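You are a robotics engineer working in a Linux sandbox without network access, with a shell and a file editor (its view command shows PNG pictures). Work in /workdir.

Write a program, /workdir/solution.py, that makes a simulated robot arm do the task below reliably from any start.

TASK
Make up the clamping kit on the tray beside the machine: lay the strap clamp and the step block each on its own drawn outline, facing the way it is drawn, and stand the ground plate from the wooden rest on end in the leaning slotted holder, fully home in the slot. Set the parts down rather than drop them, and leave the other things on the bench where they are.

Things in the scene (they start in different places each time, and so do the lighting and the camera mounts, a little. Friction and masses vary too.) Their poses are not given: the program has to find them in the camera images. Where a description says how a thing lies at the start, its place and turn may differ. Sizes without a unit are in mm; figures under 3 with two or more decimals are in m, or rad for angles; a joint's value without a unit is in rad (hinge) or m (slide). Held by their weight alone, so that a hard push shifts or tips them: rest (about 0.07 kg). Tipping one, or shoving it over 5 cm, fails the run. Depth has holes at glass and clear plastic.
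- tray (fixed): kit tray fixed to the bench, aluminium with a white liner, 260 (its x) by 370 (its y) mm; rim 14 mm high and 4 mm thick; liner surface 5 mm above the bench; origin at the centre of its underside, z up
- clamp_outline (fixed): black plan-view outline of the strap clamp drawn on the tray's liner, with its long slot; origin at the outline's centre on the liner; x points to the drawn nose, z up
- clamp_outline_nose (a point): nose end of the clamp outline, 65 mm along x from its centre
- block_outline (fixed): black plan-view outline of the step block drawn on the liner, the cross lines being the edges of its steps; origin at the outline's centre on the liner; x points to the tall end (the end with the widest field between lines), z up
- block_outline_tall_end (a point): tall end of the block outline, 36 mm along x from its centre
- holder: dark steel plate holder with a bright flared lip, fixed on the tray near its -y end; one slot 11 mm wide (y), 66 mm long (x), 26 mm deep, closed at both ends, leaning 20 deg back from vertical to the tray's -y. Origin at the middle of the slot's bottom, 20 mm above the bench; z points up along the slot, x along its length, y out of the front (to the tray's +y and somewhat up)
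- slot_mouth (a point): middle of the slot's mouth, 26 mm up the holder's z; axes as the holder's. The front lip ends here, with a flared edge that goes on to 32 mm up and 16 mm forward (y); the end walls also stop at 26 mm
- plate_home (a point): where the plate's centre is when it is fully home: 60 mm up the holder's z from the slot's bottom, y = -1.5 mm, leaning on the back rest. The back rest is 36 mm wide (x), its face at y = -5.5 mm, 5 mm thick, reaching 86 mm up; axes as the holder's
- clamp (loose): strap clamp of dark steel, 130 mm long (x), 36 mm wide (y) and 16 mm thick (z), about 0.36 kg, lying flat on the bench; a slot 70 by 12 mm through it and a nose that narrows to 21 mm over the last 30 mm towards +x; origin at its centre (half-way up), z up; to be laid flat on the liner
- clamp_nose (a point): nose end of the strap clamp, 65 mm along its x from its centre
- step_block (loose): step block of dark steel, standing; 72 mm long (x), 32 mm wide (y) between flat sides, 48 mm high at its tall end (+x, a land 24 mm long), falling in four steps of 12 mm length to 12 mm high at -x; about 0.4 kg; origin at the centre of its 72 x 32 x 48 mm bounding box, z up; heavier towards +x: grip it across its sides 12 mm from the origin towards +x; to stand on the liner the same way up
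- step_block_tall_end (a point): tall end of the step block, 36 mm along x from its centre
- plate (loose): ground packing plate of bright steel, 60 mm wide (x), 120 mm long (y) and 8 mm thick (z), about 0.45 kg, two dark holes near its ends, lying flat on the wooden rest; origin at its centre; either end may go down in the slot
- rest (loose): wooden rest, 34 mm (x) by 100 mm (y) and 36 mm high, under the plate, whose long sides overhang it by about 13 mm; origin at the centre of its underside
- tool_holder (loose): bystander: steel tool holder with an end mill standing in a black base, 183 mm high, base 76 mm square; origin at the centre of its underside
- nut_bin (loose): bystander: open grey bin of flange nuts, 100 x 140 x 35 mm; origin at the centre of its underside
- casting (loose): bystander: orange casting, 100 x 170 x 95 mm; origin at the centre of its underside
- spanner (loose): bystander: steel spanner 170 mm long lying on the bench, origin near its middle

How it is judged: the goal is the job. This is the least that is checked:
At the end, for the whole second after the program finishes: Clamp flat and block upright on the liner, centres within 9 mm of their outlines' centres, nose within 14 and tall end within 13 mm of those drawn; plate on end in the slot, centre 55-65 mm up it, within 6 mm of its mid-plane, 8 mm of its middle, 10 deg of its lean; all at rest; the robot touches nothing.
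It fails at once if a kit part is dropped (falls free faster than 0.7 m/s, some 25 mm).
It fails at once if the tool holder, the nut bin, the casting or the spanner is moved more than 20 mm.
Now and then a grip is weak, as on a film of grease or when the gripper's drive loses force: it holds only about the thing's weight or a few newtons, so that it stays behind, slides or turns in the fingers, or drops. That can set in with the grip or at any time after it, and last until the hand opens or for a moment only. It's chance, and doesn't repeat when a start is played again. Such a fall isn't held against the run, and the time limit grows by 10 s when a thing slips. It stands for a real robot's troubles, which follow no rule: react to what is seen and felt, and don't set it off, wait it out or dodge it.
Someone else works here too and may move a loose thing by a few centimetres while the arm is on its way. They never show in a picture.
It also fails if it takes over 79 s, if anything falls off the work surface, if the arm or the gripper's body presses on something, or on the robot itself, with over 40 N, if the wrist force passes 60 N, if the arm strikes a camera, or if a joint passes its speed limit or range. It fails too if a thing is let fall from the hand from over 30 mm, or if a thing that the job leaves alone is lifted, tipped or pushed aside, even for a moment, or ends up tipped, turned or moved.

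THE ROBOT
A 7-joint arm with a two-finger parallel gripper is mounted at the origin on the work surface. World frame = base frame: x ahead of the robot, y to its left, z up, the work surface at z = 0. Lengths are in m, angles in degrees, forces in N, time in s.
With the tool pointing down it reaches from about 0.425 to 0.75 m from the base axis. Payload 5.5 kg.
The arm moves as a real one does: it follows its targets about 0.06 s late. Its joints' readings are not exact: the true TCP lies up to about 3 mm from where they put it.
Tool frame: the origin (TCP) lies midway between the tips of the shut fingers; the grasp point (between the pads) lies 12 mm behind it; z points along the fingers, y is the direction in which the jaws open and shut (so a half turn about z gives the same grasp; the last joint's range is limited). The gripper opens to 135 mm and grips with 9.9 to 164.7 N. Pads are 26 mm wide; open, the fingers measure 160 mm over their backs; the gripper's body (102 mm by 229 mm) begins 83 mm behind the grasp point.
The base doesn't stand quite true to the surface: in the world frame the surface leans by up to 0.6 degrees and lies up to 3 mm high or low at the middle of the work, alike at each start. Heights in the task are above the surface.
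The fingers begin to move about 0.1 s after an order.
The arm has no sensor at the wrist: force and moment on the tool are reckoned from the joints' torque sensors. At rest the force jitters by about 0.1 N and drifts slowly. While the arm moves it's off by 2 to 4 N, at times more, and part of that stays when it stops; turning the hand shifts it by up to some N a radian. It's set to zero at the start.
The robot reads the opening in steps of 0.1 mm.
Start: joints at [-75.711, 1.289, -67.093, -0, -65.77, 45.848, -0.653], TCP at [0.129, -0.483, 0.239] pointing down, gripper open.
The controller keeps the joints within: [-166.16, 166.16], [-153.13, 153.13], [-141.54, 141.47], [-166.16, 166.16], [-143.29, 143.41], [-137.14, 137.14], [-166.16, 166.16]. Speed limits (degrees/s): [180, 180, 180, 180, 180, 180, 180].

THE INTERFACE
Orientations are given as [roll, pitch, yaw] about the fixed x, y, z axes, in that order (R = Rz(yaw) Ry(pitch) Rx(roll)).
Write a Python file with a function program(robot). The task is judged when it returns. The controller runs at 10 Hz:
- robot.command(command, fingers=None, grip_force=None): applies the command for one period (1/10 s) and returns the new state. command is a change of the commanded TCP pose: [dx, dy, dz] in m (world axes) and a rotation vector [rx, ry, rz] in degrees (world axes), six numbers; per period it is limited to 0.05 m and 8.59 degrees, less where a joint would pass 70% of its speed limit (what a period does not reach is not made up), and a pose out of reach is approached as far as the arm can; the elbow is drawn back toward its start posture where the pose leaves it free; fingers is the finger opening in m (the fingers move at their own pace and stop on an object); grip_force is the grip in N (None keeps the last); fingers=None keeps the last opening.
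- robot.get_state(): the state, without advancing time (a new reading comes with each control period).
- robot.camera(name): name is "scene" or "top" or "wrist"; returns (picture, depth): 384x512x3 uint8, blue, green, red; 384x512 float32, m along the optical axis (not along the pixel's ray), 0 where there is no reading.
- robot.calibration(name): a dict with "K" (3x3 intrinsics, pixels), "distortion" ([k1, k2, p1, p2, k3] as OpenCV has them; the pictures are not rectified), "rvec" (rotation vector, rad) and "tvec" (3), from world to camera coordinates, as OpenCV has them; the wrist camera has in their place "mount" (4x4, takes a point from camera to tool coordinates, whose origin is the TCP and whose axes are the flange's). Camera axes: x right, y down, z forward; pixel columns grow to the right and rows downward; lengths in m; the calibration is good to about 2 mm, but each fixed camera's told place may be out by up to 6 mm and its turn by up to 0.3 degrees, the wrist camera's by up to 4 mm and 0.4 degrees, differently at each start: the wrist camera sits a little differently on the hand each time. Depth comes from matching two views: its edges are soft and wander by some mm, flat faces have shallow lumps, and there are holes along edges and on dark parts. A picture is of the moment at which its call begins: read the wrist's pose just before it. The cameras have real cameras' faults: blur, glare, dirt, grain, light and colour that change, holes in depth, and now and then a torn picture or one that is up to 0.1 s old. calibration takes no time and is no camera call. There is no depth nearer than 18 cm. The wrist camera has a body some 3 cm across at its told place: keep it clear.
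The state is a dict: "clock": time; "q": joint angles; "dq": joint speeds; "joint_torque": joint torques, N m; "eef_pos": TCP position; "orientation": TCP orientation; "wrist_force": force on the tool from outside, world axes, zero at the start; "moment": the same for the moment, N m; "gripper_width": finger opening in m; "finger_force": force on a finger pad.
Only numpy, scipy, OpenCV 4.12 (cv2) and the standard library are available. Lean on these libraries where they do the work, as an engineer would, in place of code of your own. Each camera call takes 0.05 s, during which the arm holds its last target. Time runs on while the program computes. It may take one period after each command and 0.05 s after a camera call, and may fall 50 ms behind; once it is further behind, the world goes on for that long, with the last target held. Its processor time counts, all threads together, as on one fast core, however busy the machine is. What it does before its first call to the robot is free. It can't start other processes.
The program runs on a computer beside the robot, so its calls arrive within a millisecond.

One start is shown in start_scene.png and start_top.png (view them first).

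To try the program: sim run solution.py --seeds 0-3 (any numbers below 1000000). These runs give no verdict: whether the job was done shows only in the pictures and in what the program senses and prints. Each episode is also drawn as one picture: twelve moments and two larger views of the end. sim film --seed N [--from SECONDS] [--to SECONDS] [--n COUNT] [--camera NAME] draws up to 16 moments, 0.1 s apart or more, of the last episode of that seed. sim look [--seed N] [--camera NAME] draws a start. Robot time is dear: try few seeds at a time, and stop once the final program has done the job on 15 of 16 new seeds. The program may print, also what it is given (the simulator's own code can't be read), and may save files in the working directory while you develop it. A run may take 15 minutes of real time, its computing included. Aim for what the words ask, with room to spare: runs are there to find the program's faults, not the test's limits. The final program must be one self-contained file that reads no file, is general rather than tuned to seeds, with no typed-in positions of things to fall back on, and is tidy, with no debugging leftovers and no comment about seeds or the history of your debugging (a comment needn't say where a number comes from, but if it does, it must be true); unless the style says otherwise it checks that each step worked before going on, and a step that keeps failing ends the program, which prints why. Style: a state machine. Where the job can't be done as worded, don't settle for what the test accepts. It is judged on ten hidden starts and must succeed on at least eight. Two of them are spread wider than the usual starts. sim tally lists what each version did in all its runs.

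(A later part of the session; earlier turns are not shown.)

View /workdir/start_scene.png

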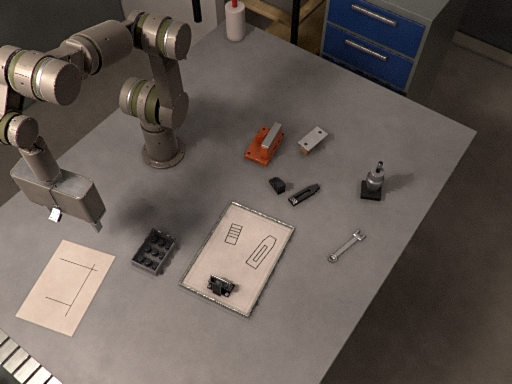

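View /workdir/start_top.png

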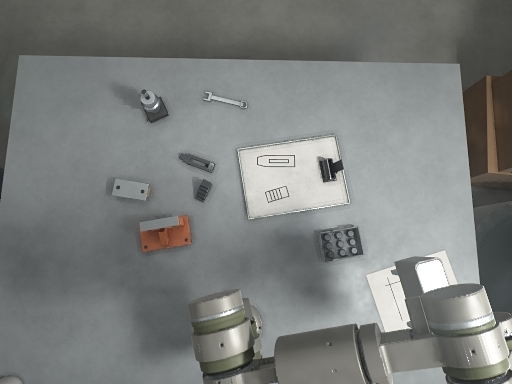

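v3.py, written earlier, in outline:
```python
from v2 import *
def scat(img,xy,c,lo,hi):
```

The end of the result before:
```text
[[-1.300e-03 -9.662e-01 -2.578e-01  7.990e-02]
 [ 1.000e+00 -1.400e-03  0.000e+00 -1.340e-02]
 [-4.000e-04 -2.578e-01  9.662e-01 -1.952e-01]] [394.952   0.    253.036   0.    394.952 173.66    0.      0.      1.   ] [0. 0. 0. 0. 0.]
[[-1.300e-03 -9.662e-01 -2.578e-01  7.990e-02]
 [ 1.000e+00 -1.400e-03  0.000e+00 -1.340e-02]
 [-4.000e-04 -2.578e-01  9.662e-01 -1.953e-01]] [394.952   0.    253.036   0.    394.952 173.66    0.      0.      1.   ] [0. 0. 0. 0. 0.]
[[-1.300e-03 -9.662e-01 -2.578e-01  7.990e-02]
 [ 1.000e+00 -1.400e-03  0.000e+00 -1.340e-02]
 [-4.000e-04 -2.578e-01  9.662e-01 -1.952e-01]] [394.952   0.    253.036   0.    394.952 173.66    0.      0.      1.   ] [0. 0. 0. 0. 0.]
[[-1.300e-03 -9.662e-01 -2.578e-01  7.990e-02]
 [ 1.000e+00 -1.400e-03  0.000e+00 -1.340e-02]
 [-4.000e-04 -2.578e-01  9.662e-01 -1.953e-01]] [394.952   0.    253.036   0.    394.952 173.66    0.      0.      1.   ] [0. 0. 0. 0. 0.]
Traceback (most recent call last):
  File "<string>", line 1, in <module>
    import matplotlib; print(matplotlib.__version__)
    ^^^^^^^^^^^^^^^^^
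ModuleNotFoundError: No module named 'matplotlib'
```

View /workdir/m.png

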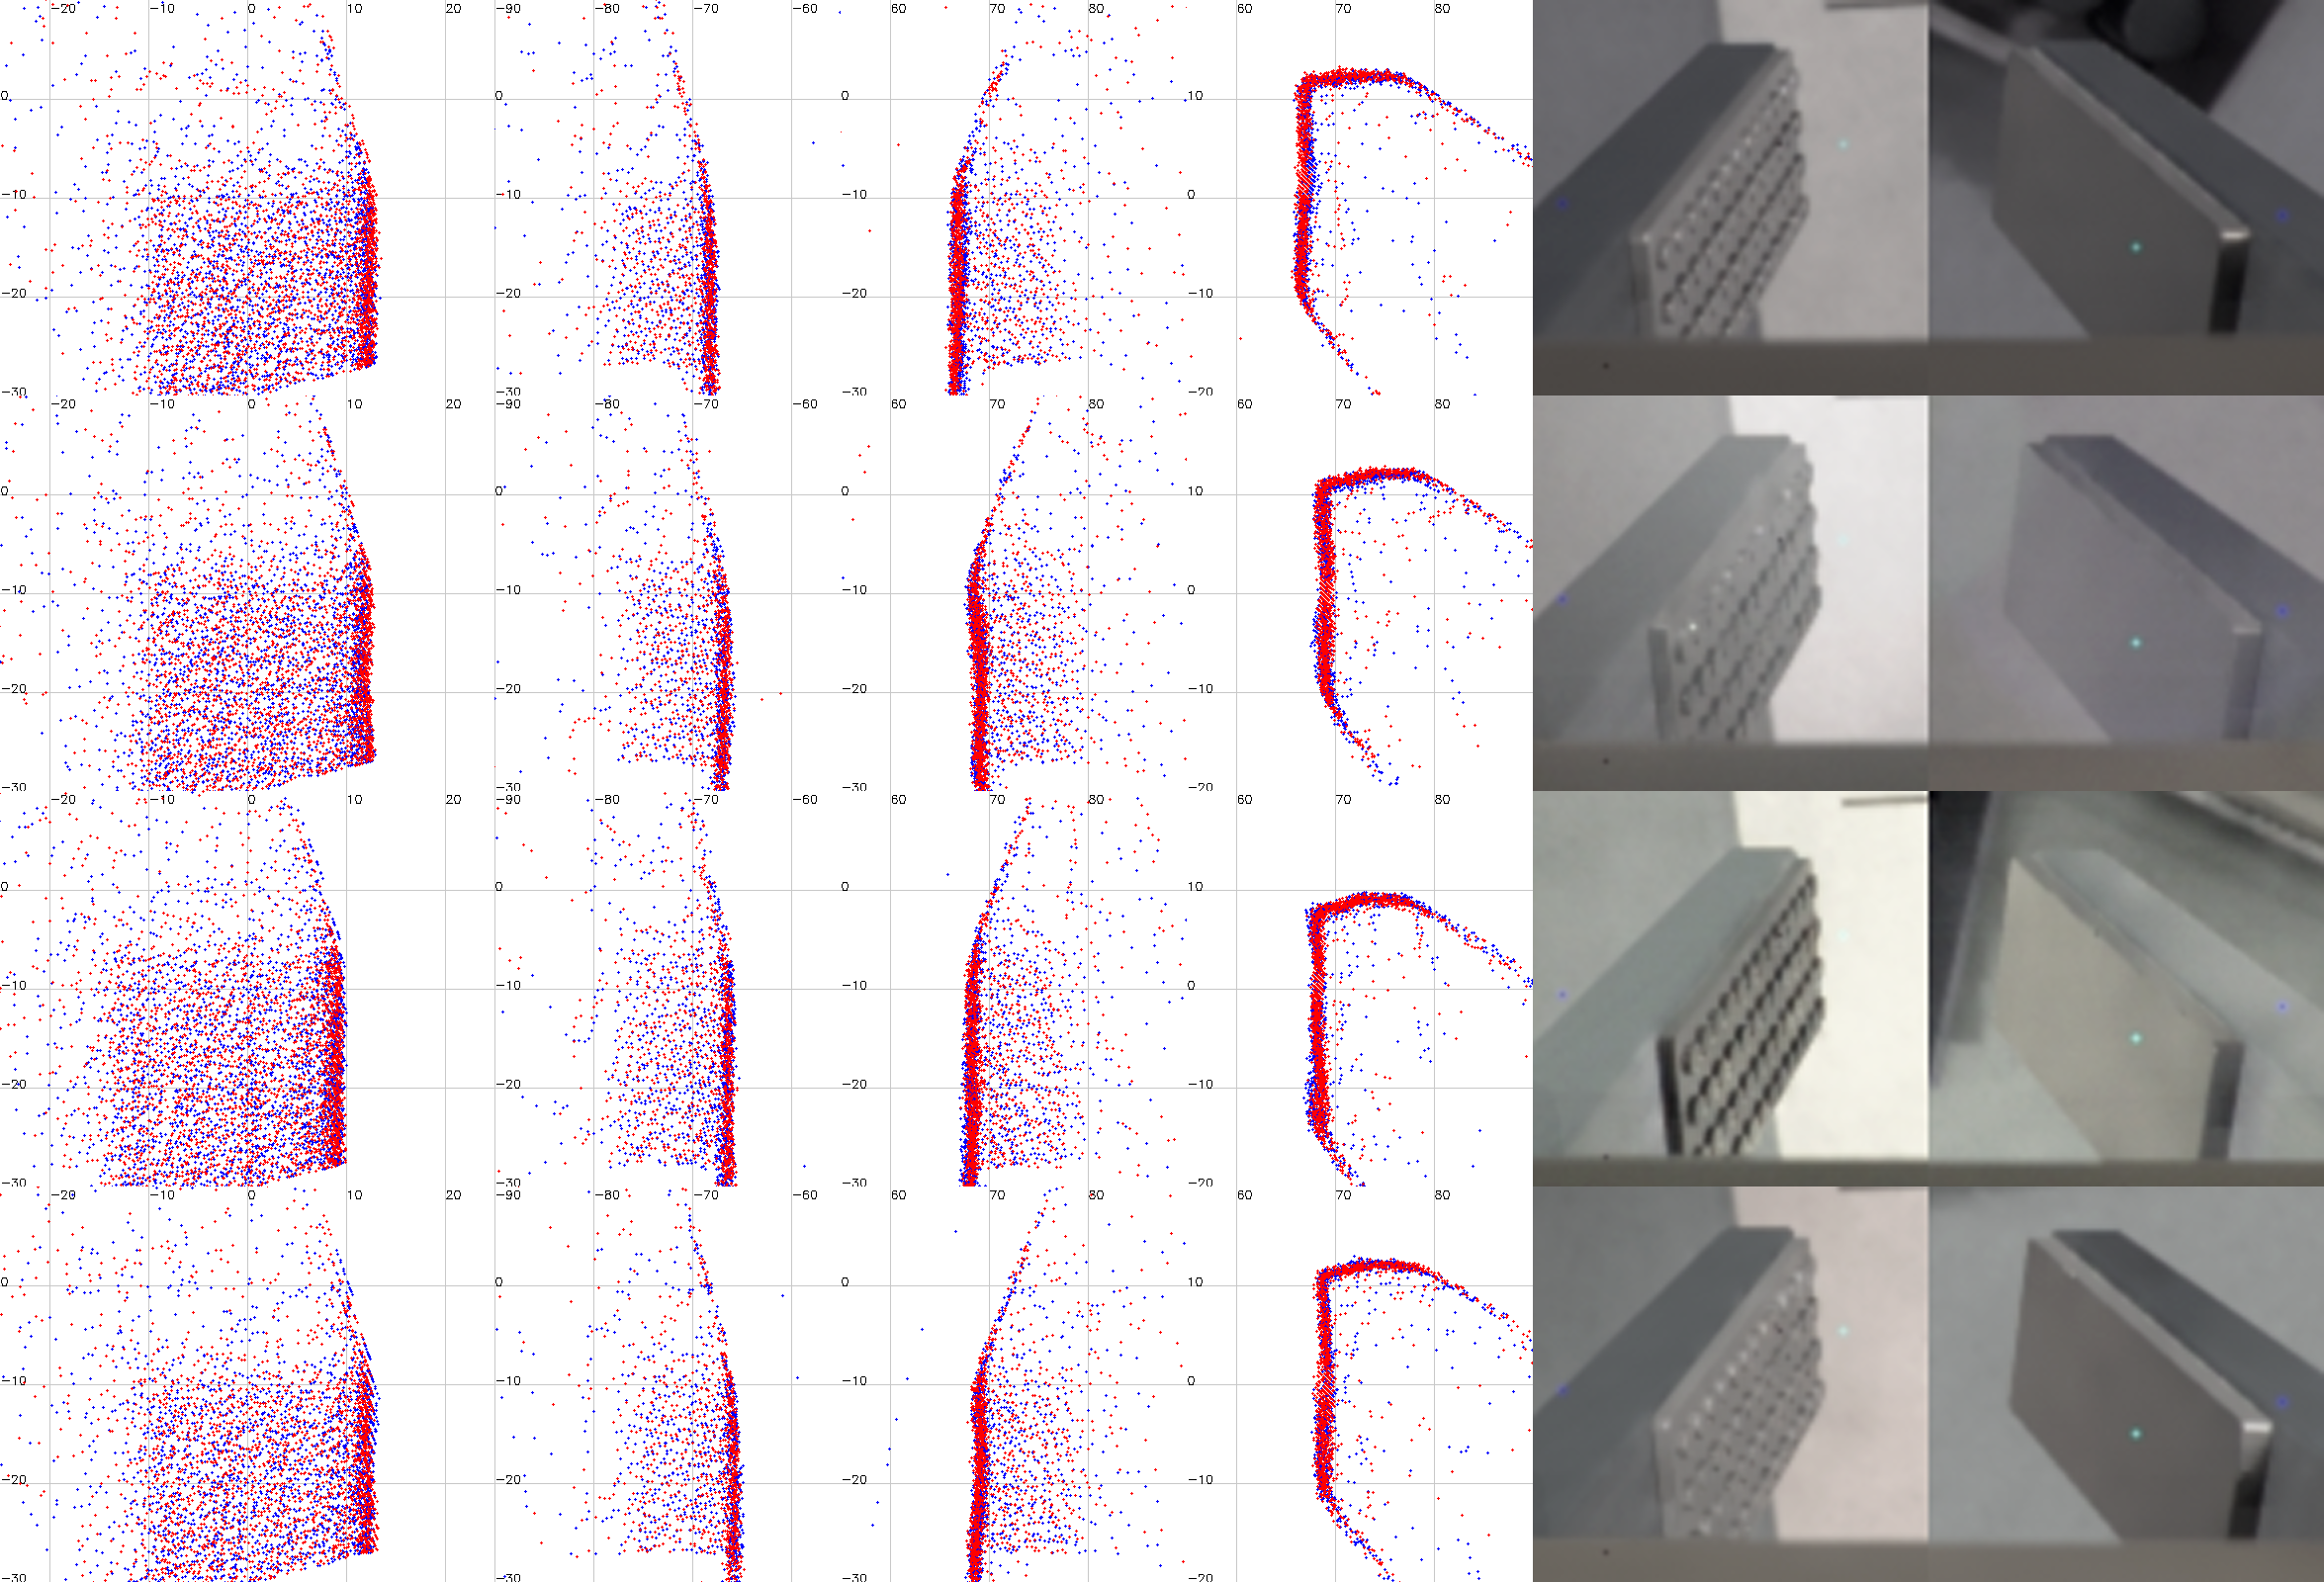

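```bash
cd /workdir; cat > v4.py <<'E'
from v3 import *
def bench(p):
    q=p[abs(p[:,2])<.015]; w=np.ones(len(q),bool)
    for t in (.004,.002,.002,.0015):
        A=np.c_[q[:,:2],np.ones(len(q))];c=np.linalg.lstsq(A[w],q[w,2],rcond=None)[0];w=abs(A@c-q[:,2])<t
    return c
rows=[]
for sd in (13,18):
    cal,shots,log=pickle.load(open(f'data/seed{sd}.pkl','rb'))
    lo,hi=(-60,-10),(50,110);a=panel(lo,hi,6);lo2,hi2=(-55,-60),(55,60);b=panel(lo2,hi2,6);lo3,hi3=(-55,-25),(55,95);c3=panel(lo3,hi3,6)
    for j,i in enumerate((8,4)):
        n,s,im,d=shots[i];P=cloud(cal,n,s,d);ok=(d>0)&(np.arange(384)[:,None]<(240 if i==8 else 195))&(cv2.erode((d>0).astype(np.uint8),np.ones((3,3)))>0)
        p=P[ok];
        h=np.median(p[(p[:,2]>.06)&(p[:,2]<.11)&(d[ok]>.215)],0);p=p[np.linalg.norm(p[:,:2]-h[:2]-[0,.05],axis=1)<.11]
        c=bench(p);p[:,2]-=p[:,:2]@c[:2]+c[2]-.005
        q=p[(p[:,2]>.06)&(p[:,2]<.09)&(np.linalg.norm(p[:,:2]-h[:2],axis=1)<.03)];m=q.mean(0)
        if j==0:
            qq=q[abs(q[:,0]-m[0])<.012];nn=np.linalg.svd(qq-qq.mean(0),full_matrices=False)[2][2];nn*=np.sign(nn[1]);yaw=np.arctan2(-nn[0],nn[1]);print(np.degrees([yaw,np.arcsin(nn[2])]))
        p=(p-[m[0],m[1],0])@Rot.from_euler('z',yaw).as_matrix()*1000
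        qq=p[(p[:,2]>60)&(p[:,2]<90)&(abs(p[:,0])<12)&(abs(p[:,1])<20)]
        y0=np.median(qq[:,1]+(qq[:,2]-20)*np.tan(np.radians(20)))+5.5/np.cos(np.radians(20));p[:,1]-=y0
        scat(a,p[abs(p[:,0])<14][:,1:],C[j*2],lo,hi);scat(a,p[(abs(p[:,0])>24)&(abs(p[:,0])<34)][:,1:],C[j*2+1],lo,hi)
        scat(b,p[p[:,2]>9][:,:2],C[j*2],lo2,hi2)
        ph=(p-[0,0,20])@Rot.from_euler('x',20,degrees=True).as_matrix()
        if j==0: scat(c3,ph[p[:,2]>9][:,[0,2]],C[j*2],lo3,hi3)
    rows.append(np.hstack([a,b,c3]))
cv2.imwrite('m.png',np.vstack(rows))
cal,shots,log=pickle.load(open('data/probe0.pkl','rb'))
ims=[shots[7][2][40:160,0:120],shots[9][2][0:120,310:450],shots[10][2][0:130,0:280]]
cal,shots,log=pickle.load(open('data/seed13.pkl','rb'));ims+=[shots[8][2][60:250,200:350],shots[4][2][50:170,90:210],shots[7][2][:200,180:350]]
ims=[cv2.resize(np.uint8(255*(i/255)**.6),None,fx=480/len(i),fy=480/len(i),interpolation=cv2.INTER_CUBIC) for i in ims]
r=[np.hstack(ims[:3]),np.hstack(ims[3:])];r[1]=np.pad(r[1],((0,0),(0,r[0].shape[1]-r[1].shape[1]),(0,0)));cv2.imwrite('m1.png',np.vstack(r))
E
python3 v4.py
```

View /workdir/m.png

View /workdir/m1.png

```text
[-3.93553968 20.2028854 ]
[-9.24370325 19.91483094]
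```

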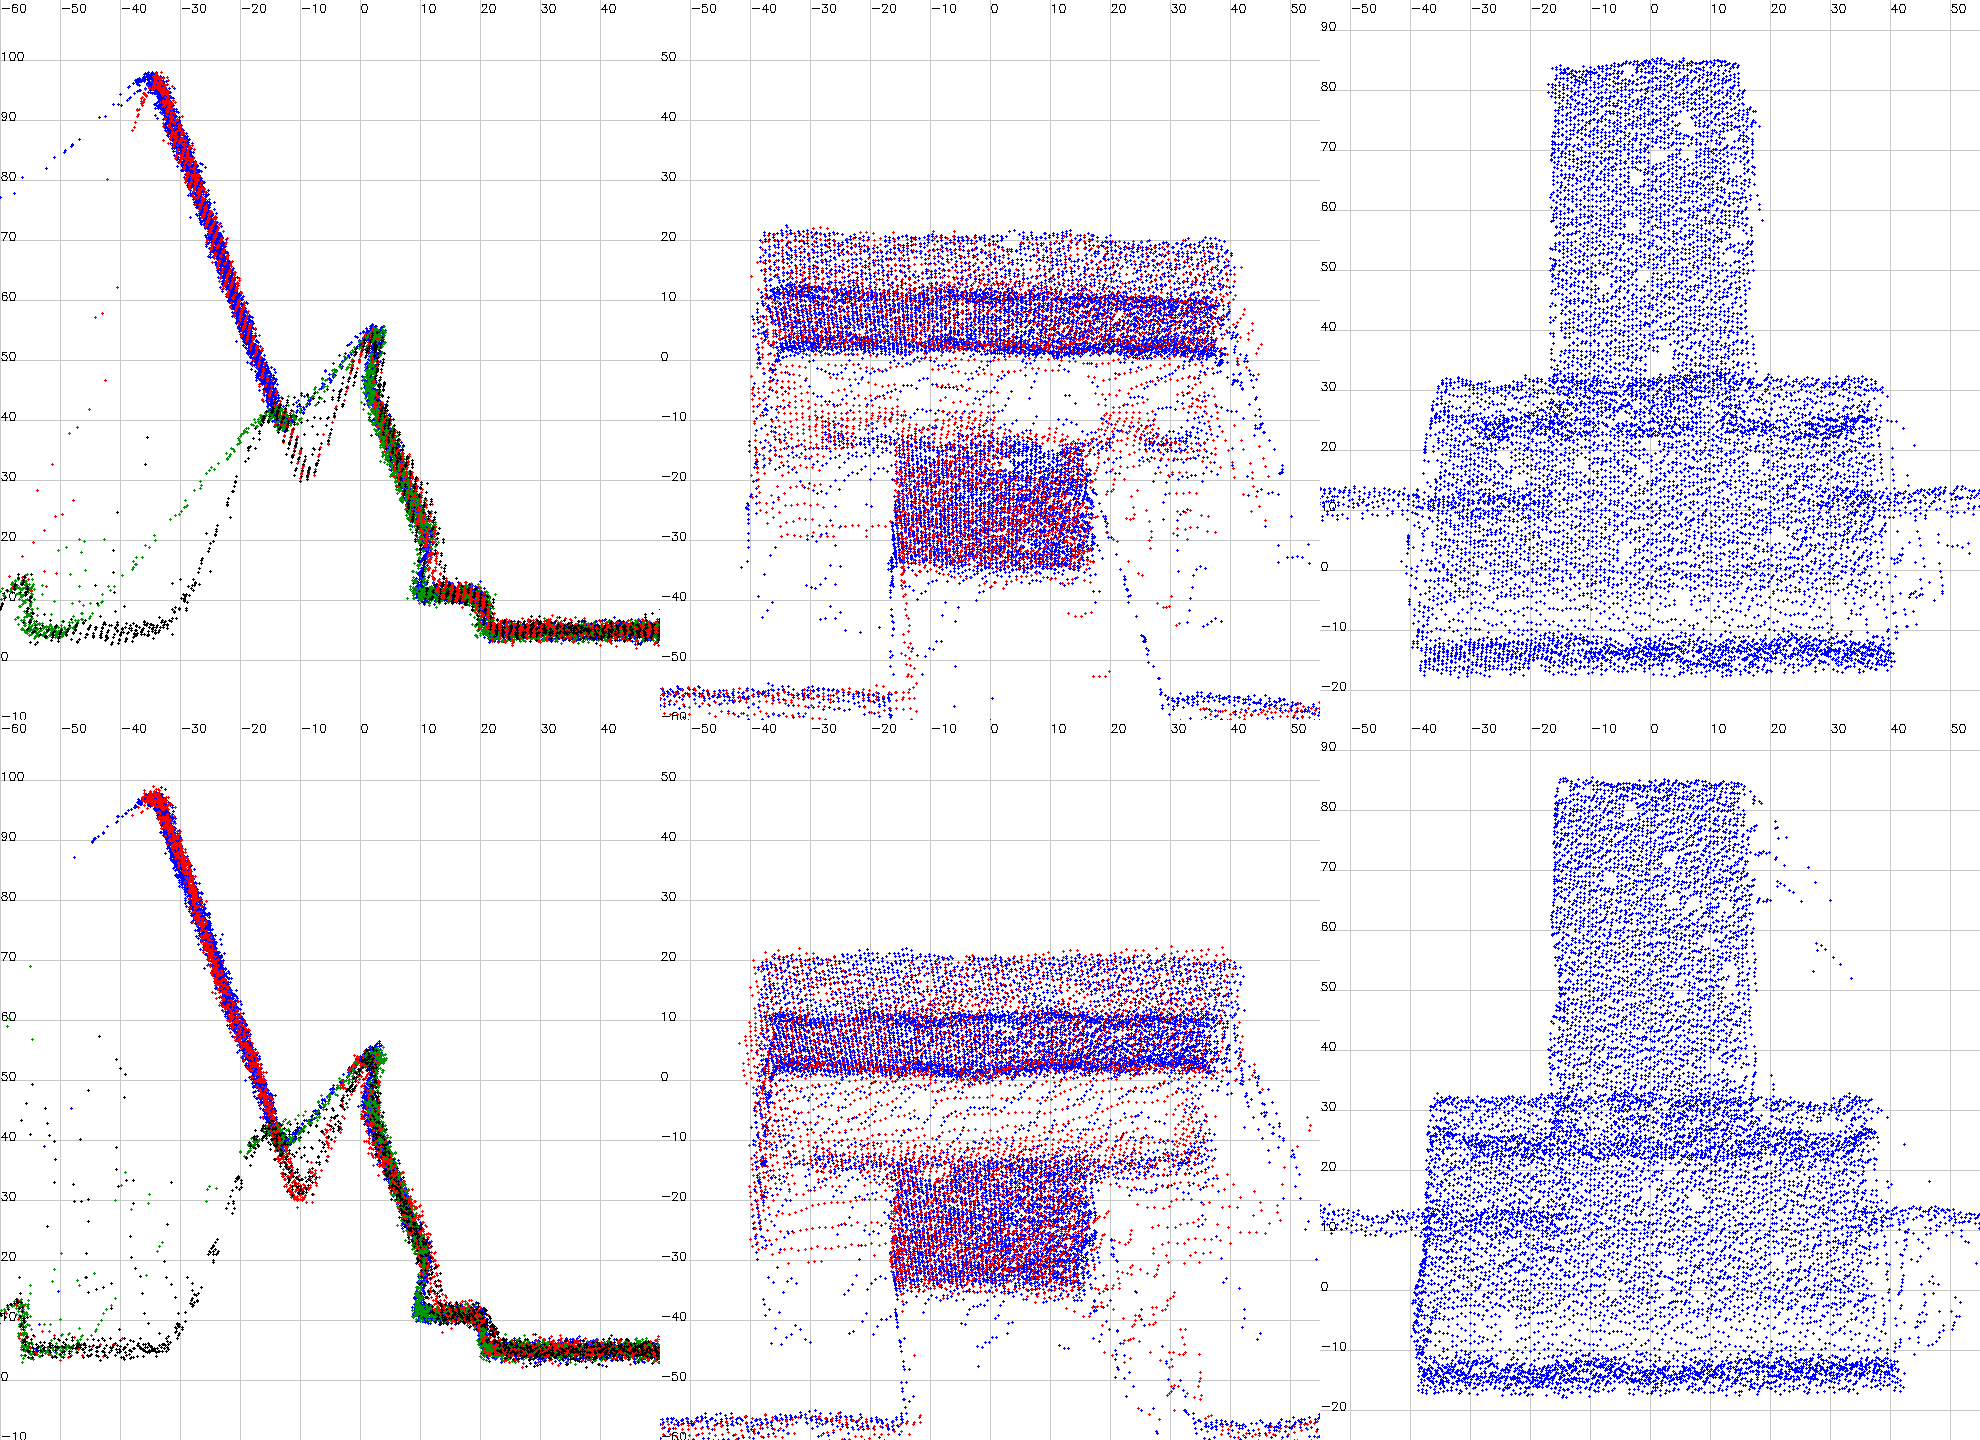

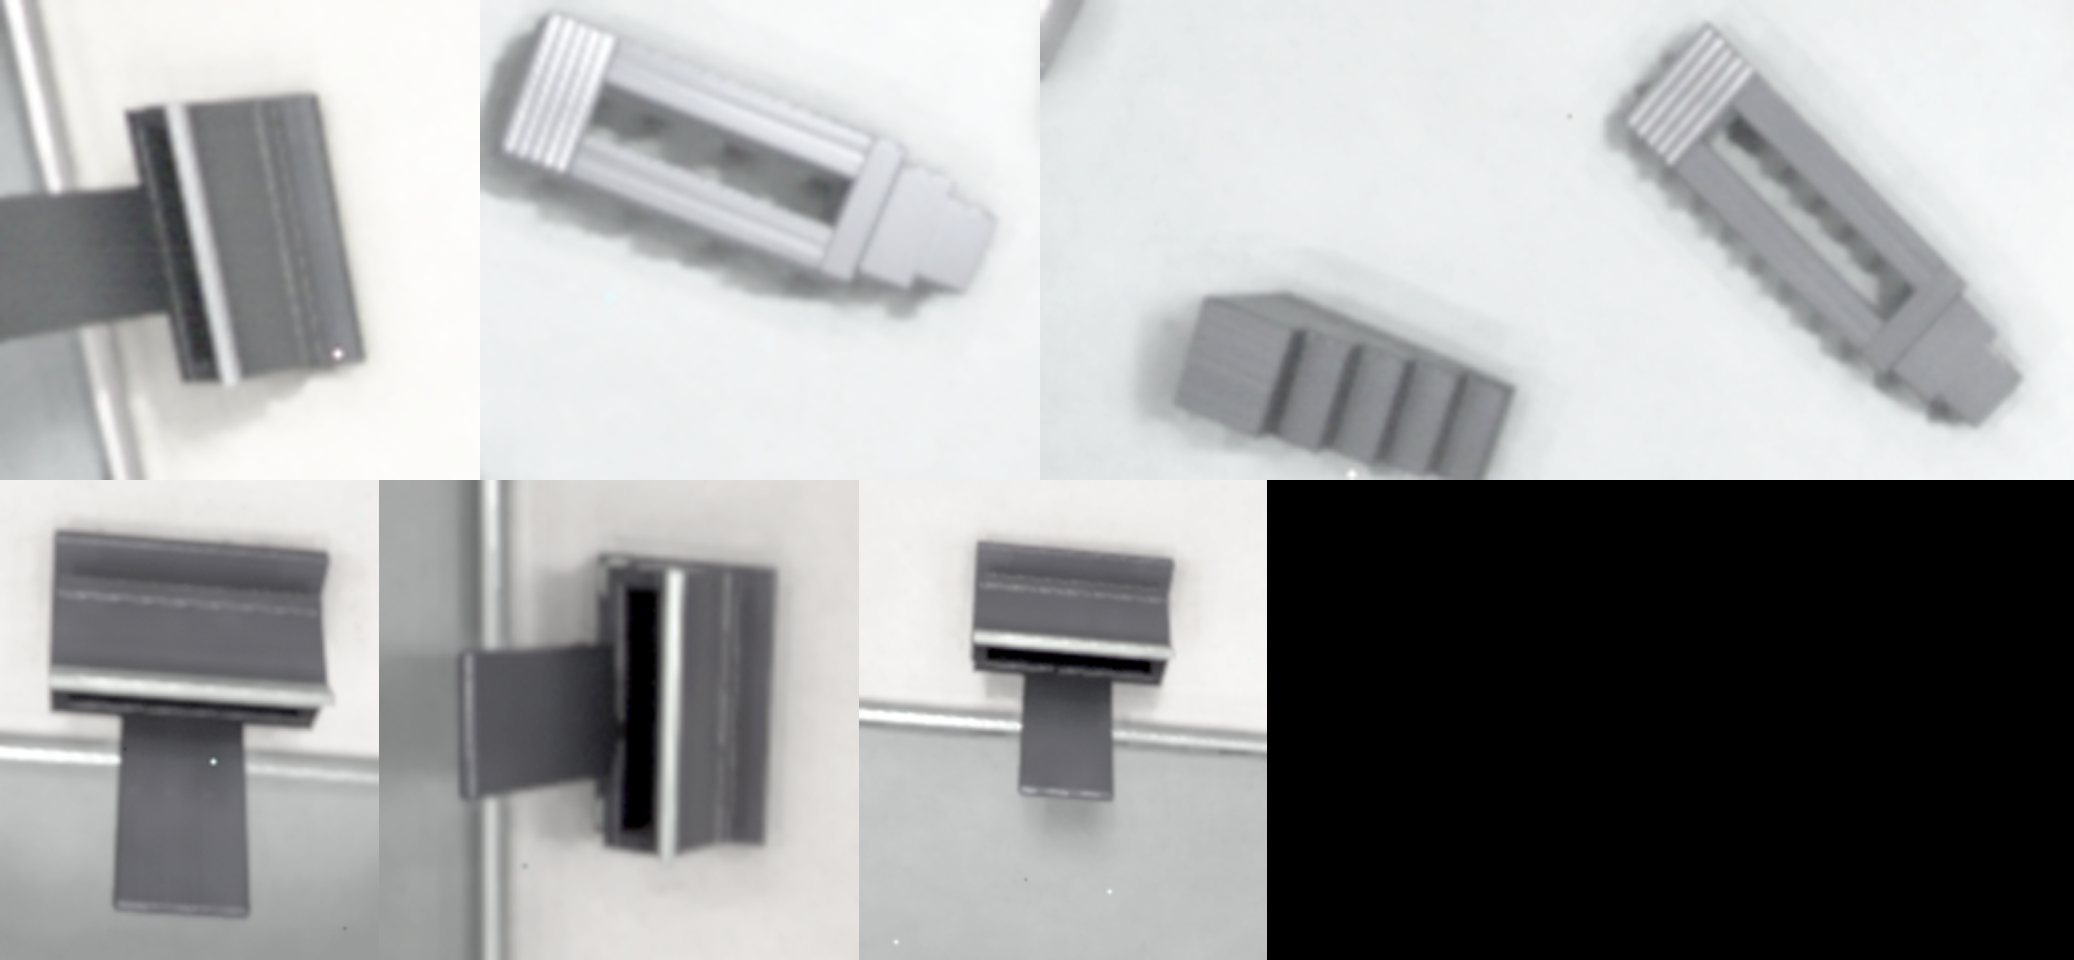

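```bash
cd /workdir; cat > probe2.py <<'E'
import numpy as np
from scipy.spatial.transform import Rotation as Rot
def program(robot):
    s=robot.get_state(); cp=np.array(s['eef_pos'])
    def st(d,pr=True,**k):
        nonlocal cp
        s=robot.command(list(d)+[0,0,0],**k);cp=cp+d
        if pr: print(f"{s['clock']:.1f}",np.round(cp*1000,1),np.round((s['eef_pos']-cp)*1000,2),np.round(s['wrist_force'],1),np.round(s['moment'],2),np.round(abs(s['dq']).max(),2))
        return s
    N=12;u=np.arange(N+1)/N;w=np.diff(3*u**2-2*u**3)
    for x in w: st(np.array([0.1,0,-.215])*x,fingers=0.03)
    for i in range(10): s=st(np.zeros(3))
    f0=s['wrist_force'][2]
    for i in range(40):
        s=st(np.array([0,0,-.001]))
        if s['wrist_force'][2]-f0>12: break
    for i in range(8): st(np.zeros(3))
    for i in range(6): st(np.array([0,0,.001]))
    for i in range(4): st(np.zeros(3))
    for i in range(6): st(np.array([0,.0005,0]))
    for i in range(4): st(np.zeros(3))
E
sim run probe2.py --seeds 1
cat > v5.py <<'E'
from v3 import *
r=[]
for sd in (3,13,26):
    cal,shots,log=pickle.load(open(f'data/seed{sd}.pkl','rb'))
    lo,hi=(-70,-10),(70,200);a=panel(lo,hi,4)
    for j,i in enumerate((5,0,2)):
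        n,s,im,d=shots[i];P=cloud(cal,n,s,d);p=P[(d>.25)&(P[...,0]>.55)&(P[...,0]<.85)&(P[...,1]>.15)&(P[...,1]<.5)]
        if j==0: h=np.median(p[p[:,2]>.15],0)
        p=(p-[h[0],h[1],0])*1000;p=p[abs(p[:,0])<40]
        scat(a,p[:,1:],C[j],lo,hi)
    r.append(a);r.append(cv2.resize(shots[5][2][:280,250:],(786,840)) ) if sd==3 else 0
cv2.imwrite('m.png',np.hstack(r))
E
python3 v5.py
```

View /workdir/m.png

```text
seed 1: ran (8.2 s)
  peaks (forces smoothed over 0.04 s; joint_speed as a share of its limit): {'wrist_N': 28.64, 'joint_speed': 0.14}
  printed:
    0.1 [ 130.8 -482.7  233.7] [-1.98  0.5   3.54] [-0.2 -0.6  1.2] [-0.04  0.01 -0.01] 3.67
    0.2 [ 136.3 -482.7  222. ] [-4.21  1.26  6.92] [-0.3  0.7  0.2] [ 0.03  0.04 -0.02] 14.73
    0.3 [ 144.5 -482.7  204.4] [-5.15  0.62  9.39] [0.1 1.9 0.6] [ 0.04  0.01 -0.01] 20.72
    0.4 [ 154.8 -482.7  182.2] [-6.01  0.55 12.67] [0.3 1.4 0.4] [ 0.05 -0.   -0.02] 24.04
    0.5 [ 166.5 -482.7  157.1] [-6.49  0.12 15.4 ] [0.  1.1 1.2] [ 0.08  0.   -0.01] 25.26
    0.6 [ 178.9 -482.7  130.5] [-6.7  -0.02 16.23] [ 0.8  0.  -0.3] [-0.04 -0.01 -0.08] 24.32
    0.7 [ 191.2 -482.7  103.8] [-6.66 -0.14 16.16] [-0.  -0.2 -0.8] [-0.08 -0.    0.01] 21.71
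    0.8 [ 202.9 -482.7   78.7] [-6.26 -0.24 15.39] [-0.5  0.9 -0.4] [-0.01 -0.    0.05] 18.95
    0.9 [ 213.2 -482.7   56.6] [-5.46 -0.4  13.7 ] [0.1 1.9 1. ] [ 0.13 -0.01 -0.01] 16.13
    1.0 [ 221.4 -482.7   38.9] [-4.08 -0.6  10.45] [-0.4  1.5  1.1] [0.15 0.   0.06] 12.14
    1.1 [ 226.9 -482.7   27.2] [-2.59 -0.38  6.62] [ 0.6 -0.   0.1] [ 0.05 -0.03 -0.04] 8.7
    1.2 [ 228.9 -482.7   23. ] [-0.88 -0.2   2.51] [1.  1.1 0.6] [ 0.14 -0.04 -0.05] 3.32
    1.3 [ 228.9 -482.7   23. ] [ 0.11 -0.24  0.59] [0.8 1.  1.3] [ 0.13 -0.05 -0.05] 0.06
    1.4 [ 228.9 -482.7   23. ] [ 0.11 -0.27  0.6 ] [0.6 1.2 1.5] [ 0.16 -0.03 -0.06] 0.11
    1.5 [ 228.9 -482.7   23. ] [ 0.1  -0.28  0.59] [0.6 1.1 1.5] [ 0.16 -0.01 -0.05] 0.08
    1.6 [ 228.9 -482.7   23. ] [ 0.24 -0.54  0.66] [0.7 1.1 1.5] [ 0.14 -0.03 -0.07] 0.86
    1.7 [ 228.9 -482.7   23. ] [ 0.39 -0.87  0.69] [0.8 1.1 1.4] [ 0.14 -0.01 -0.06] 0.06
    1.8 [ 228.9 -482.7   23. ] [ 0.36 -0.9   0.67] [0.7 1.1 1.4] [ 0.14 -0.02 -0.04] 0.13
    1.9 [ 228.9 -482.7   23. ] [ 0.42 -0.98  0.68] [0.7 1.  1.3] [ 0.14 -0.02 -0.05] 0.14
    2.0 [ 228.9 -482.7   23. ] [ 0.41 -1.01  0.63] [0.8 0.9 2.1] [ 0.13 -0.03 -0.05] 0.61
    2.1 [ 228.9 -482.7   23. ] [ 0.27 -0.61  0.23] [0.6 1.1 1.1] [ 0.13 -0.02 -0.05] 0.2
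    2.2 [ 228.9 -482.7   23. ] [ 0.23 -0.53  0.16] [0.6 0.9 1. ] [ 0.11 -0.02 -0.04] 0.05
    2.3 [ 228.9 -482.7   22. ] [ 0.19 -0.47  0.84] [0.5 1.2 1. ] [ 0.12 -0.01 -0.03] 1.07
    2.4 [ 228.9 -482.7   21. ] [ 0.15 -0.37  1.25] [0.6 1.3 0.8] [ 0.1  -0.01 -0.03] 0.81
    2.5 [ 228.9 -482.7   20. ] [ 0.04 -0.05  1.65] [0.2 1.4 0.7] [ 0.08 -0.   -0.03] 0.75
    2.6 [ 228.9 -482.7   19. ] [-0.23  0.5   1.4 ] [0.3 1.5 0.3] [ 0.07 -0.01 -0.02] 0.82
    2.7 [ 228.9 -482.7   18. ] [-0.22  0.49  1.1 ] [0.1 1.6 0.5] [ 0.08 -0.    0.01] 2.03
    2.8 [ 228.9 -482.7   17. ] [-0.    0.    1.05] [-0.1  2.   0.1] [0.04 0.   0.01] 0.94
    2.9 [ 228.9 -482.7   16. ] [ 0.02 -0.08  1.  ] [-0.4  1.9  0.2] [ 0.06 -0.01  0.04] 0.9
    3.0 [ 228.9 -482.7   15. ] [ 0.04 -0.15  0.99] [-0.6  1.7  0.2] [0.06 0.02 0.06] 0.78
    3.1 [ 228.9 -482.7   14. ] [ 0.09 -0.23  0.98] [-0.6  1.9  0.5] [0.09 0.03 0.06] 0.79
    3.2 [ 228.9 -482.7   13. ] [ 0.08 -0.27  0.99] [-0.3  1.9  0.6] [0.08 0.   0.03] 0.8
    3.3 [ 228.9 -482.7   12. ] [ 0.12 -0.25  0.97] [-0.4  1.7  0.5] [0.09 0.01 0.02] 0.83
    3.4 [ 228.9 -482.7   11. ] [ 0.12 -0.28  0.95] [-0.6  1.8  0.8] [0.1  0.01 0.06] 0.78
    3.5 [ 228.9 -482.7   10. ] [ 0.14 -0.31  1.01] [-0.2  2.1  0.3] [0.09 0.02 0.03] 0.79
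    3.6 [ 228.9 -482.7    9. ] [ 0.14 -0.29  0.98] [0.3 2.3 0.3] [ 0.08 -0.01 -0.03] 0.73
    3.7 [ 228.9 -482.7    8. ] [ 0.12 -0.3   0.96] [ 0.1  2.2 -0.2] [ 0.05 -0.01  0.01] 0.77
    3.8 [ 228.9 -482.7    7. ] [ 0.1  -0.28  0.97] [ 0.   2.8 -0.6] [0.03 0.   0.01] 0.76
    3.9 [ 228.9 -482.7    6. ] [ 0.12 -0.33  1.  ] [-0.2  2.7 -0.2] [0.03 0.01 0.04] 0.74
    4.0 [ 228.9 -482.7    5. ] [ 0.13 -0.31  1.59] [-0.9  5.8 10.9] [ 0.7   0.46 -0.06] 0.05
    4.1 [ 228.9 -482.7    4. ] [ 0.12 -0.36  2.53] [-1.8  9.4 25.4] [ 1.47  1.   -0.13] 0.14
    4.2 [ 228.9 -482.7    4. ] [ 0.12 -0.32  2.5 ] [-1.9  9.8 27.5] [ 1.57  1.06 -0.16] 0.05
    4.3 [ 228.9 -482.7    4. ] [ 0.15 -0.32  2.53] [-1.9  9.8 27.5] [ 1.56  1.07 -0.16] 0.03
    4.4 [ 228.9 -482.7    4. ] [ 0.13 -0.33  2.5 ] [-1.9  9.8 27.5] [ 1.57  1.07 -0.15] 0.07
    4.5 [ 228.9 -482.7    4. ] [ 0.12 -0.34  2.51] [-1.9  9.8 27.5] [ 1.59  1.07 -0.16] 0.03
    4.6 [ 228.9 -482.7    4. ] [ 0.13 -0.31  2.5 ] [-1.9  9.8 27.4] [ 1.54  1.08 -0.16] 0.05
    4.7 [ 228.9 -482.7    4. ] [ 0.13 -0.36  2.53] [-2.   9.8 27.4] [ 1.56  1.06 -0.15] 0.03
    4.8 [ 228.9 -482.7    4. ] [ 0.12 -0.35  2.5 ] [-1.9  9.9 27.4] [ 1.57  1.06 -0.15] 0.06
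    4.9 [ 228.9 -482.7    4. ] [ 0.16 -0.36  2.53] [-1.9  9.8 27.5] [ 1.57  1.07 -0.15] 0.07
    5.0 [ 228.9 -482.7    5. ] [ 0.13 -0.32  1.5 ] [-1.9  9.8 27.4] [ 1.58  1.06 -0.15] 0.06
    5.1 [ 228.9 -482.7    6. ] [ 0.12 -0.33  0.52] [-1.9  9.9 27.4] [ 1.57  1.06 -0.15] 0.06
    5.2 [ 228.9 -482.7    7. ] [ 0.12 -0.36 -0.47] [-1.9  9.9 27.5] [ 1.57  1.07 -0.16] 0.08
    5.3 [ 228.9 -482.7    8. ] [ 0.11 -0.33 -1.5 ] [-1.9  9.8 27.5] [ 1.59  1.05 -0.15] 0.04
    5.4 [ 228.9 -482.7    9. ] [ 0.15 -0.31 -2.49] [-1.9  9.8 27.5] [ 1.59  1.06 -0.15] 0.04
    5.5 [ 228.9 -482.7   10. ] [ 0.12 -0.31 -3.5 ] [-1.9  9.8 27.5] [ 1.57  1.06 -0.15] 0.06
    5.6 [ 228.9 -482.7   10. ] [ 0.12 -0.33 -3.5 ] [-2.   9.8 27.5] [ 1.58  1.07 -0.15] 0.05
    5.7 [ 228.9 -482.7   10. ] [ 0.12 -0.34 -3.49] [-1.9  9.8 27.5] [ 1.59  1.06 -0.14] 0.06
    5.8 [ 228.9 -482.7   10. ] [ 0.11 -0.37 -3.47] [-1.9  9.8 27.5] [ 1.57  1.06 -0.15] 0.05
    5.9 [ 228.9 -482.7   10. ] [ 0.13 -0.31 -3.49] [-1.9  9.8 27.6] [ 1.58  1.07 -0.15] 0.07
    6.0 [ 228.9 -482.2   10. ] [ 0.15 -0.84 -3.48] [-2.   9.8 27.5] [ 1.58  1.06 -0.14] 0.05
    6.1 [ 228.9 -481.7   10. ] [ 0.12 -1.35 -3.48] [-2.   9.8 27.6] [ 1.57  1.05 -0.15] 0.04
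    6.2 [ 228.9 -481.2   10. ] [ 0.1  -1.79 -3.52] [-2.   9.8 27.6] [ 1.58  1.06 -0.15] 0.03
    6.3 [ 228.9 -480.7   10. ] [ 0.1  -2.31 -3.5 ] [-1.9  9.6 26.7] [ 1.58  1.07 -0.15] 0.45
    6.4 [ 228.9 -480.2   10. ] [ 0.2  -2.78 -3.41] [-5.2  3.5 11.3] [ 0.12  1.48 -0.03] 0.51
    6.5 [ 228.9 -479.7   10. ] [ 0.22 -3.15 -3.39] [-2.  -2.4  5.6] [-1.28  0.62  0.08] 0.6
    6.6 [ 228.9 -479.7   10. ] [ 0.27 -2.91 -3.38] [-1.7 -2.1  5.5] [-1.28  0.58  0.08] 0.06
    6.7 [ 228.9 -479.7   10. ] [ 0.29 -2.93 -3.38] [-1.7 -2.2  5.6] [-1.31  0.59  0.08] 0.05
    6.8 [ 228.9 -479.7   10. ] [ 0.28 -2.89 -3.39] [-1.7 -2.2  5.5] [-1.28  0.59  0.07] 0.05
    6.9 [ 228.9 -479.7   10. ] [ 0.28 -2.88 -3.39] [-1.7 -2.2  5.6] [-1.3   0.58  0.09] 0.05
seed 1 drawn, picture: /workdir/pics/film_11_1.png
1 run
```

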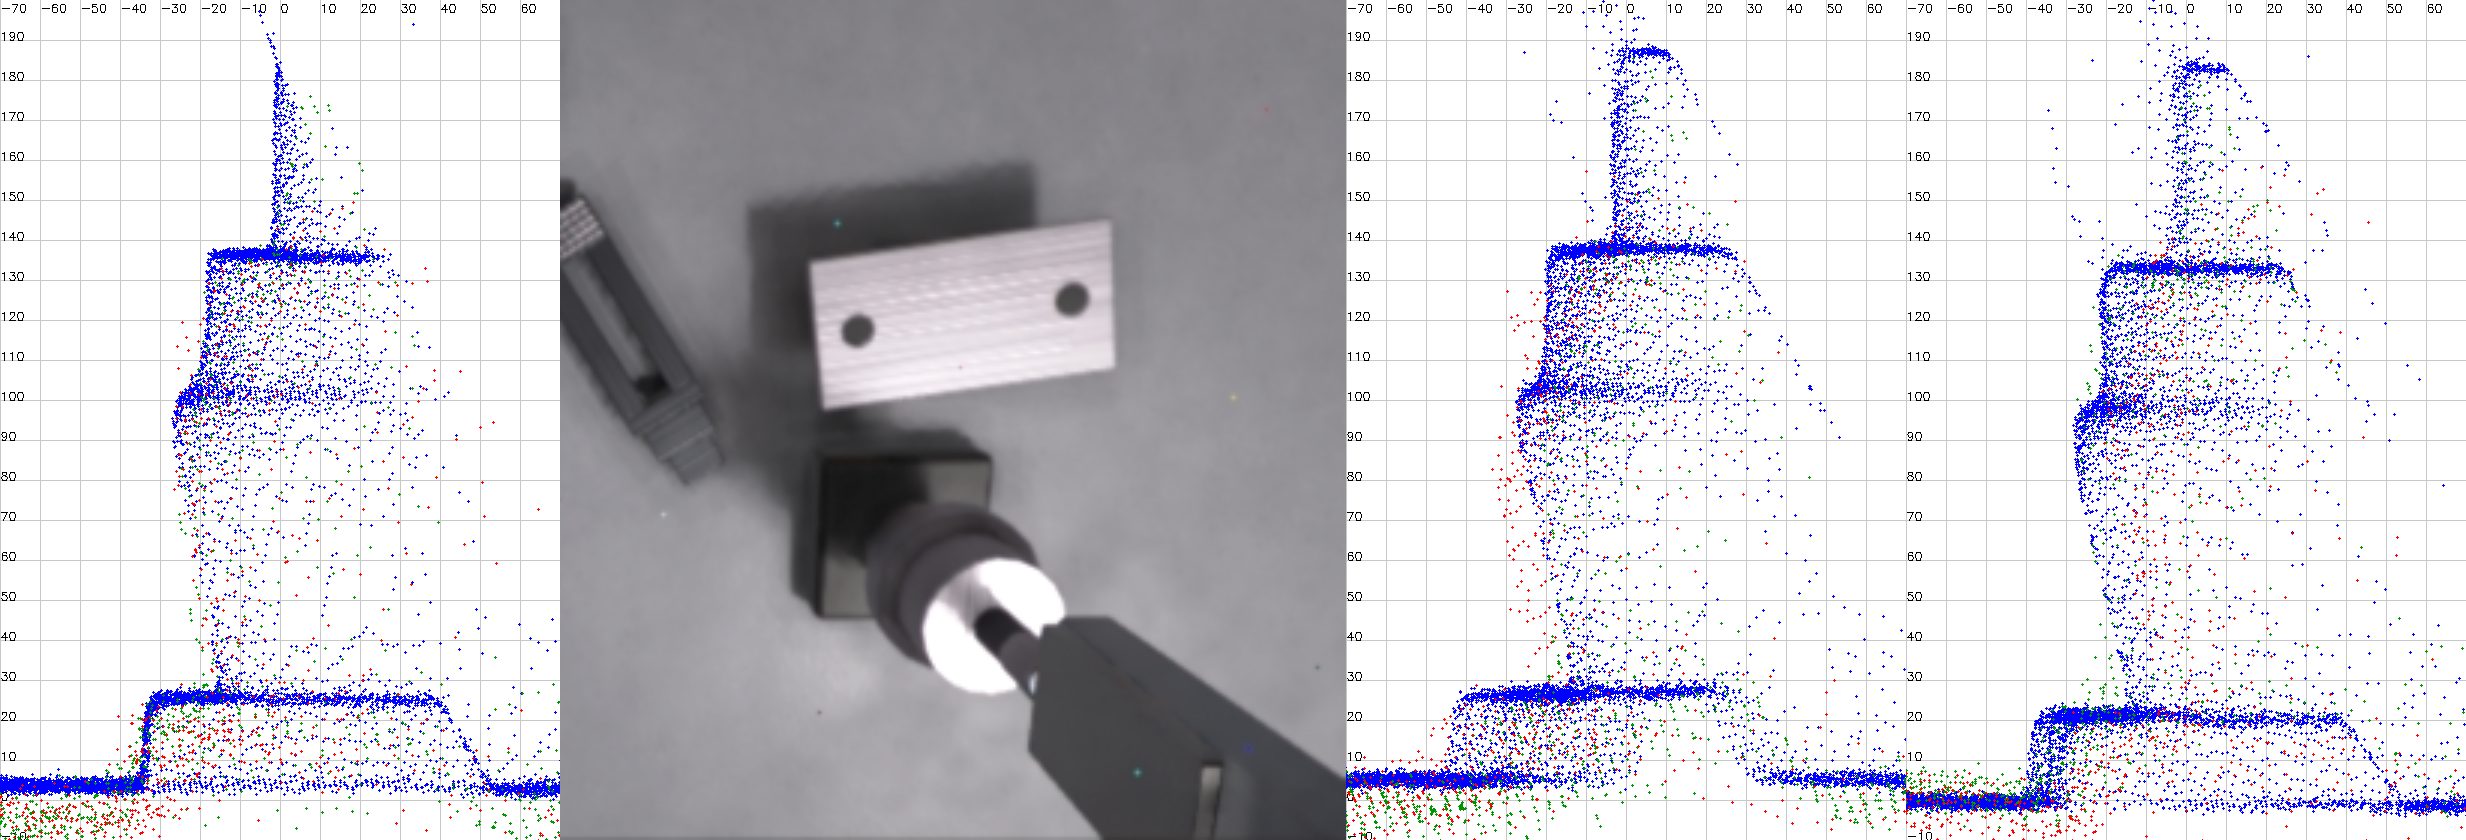

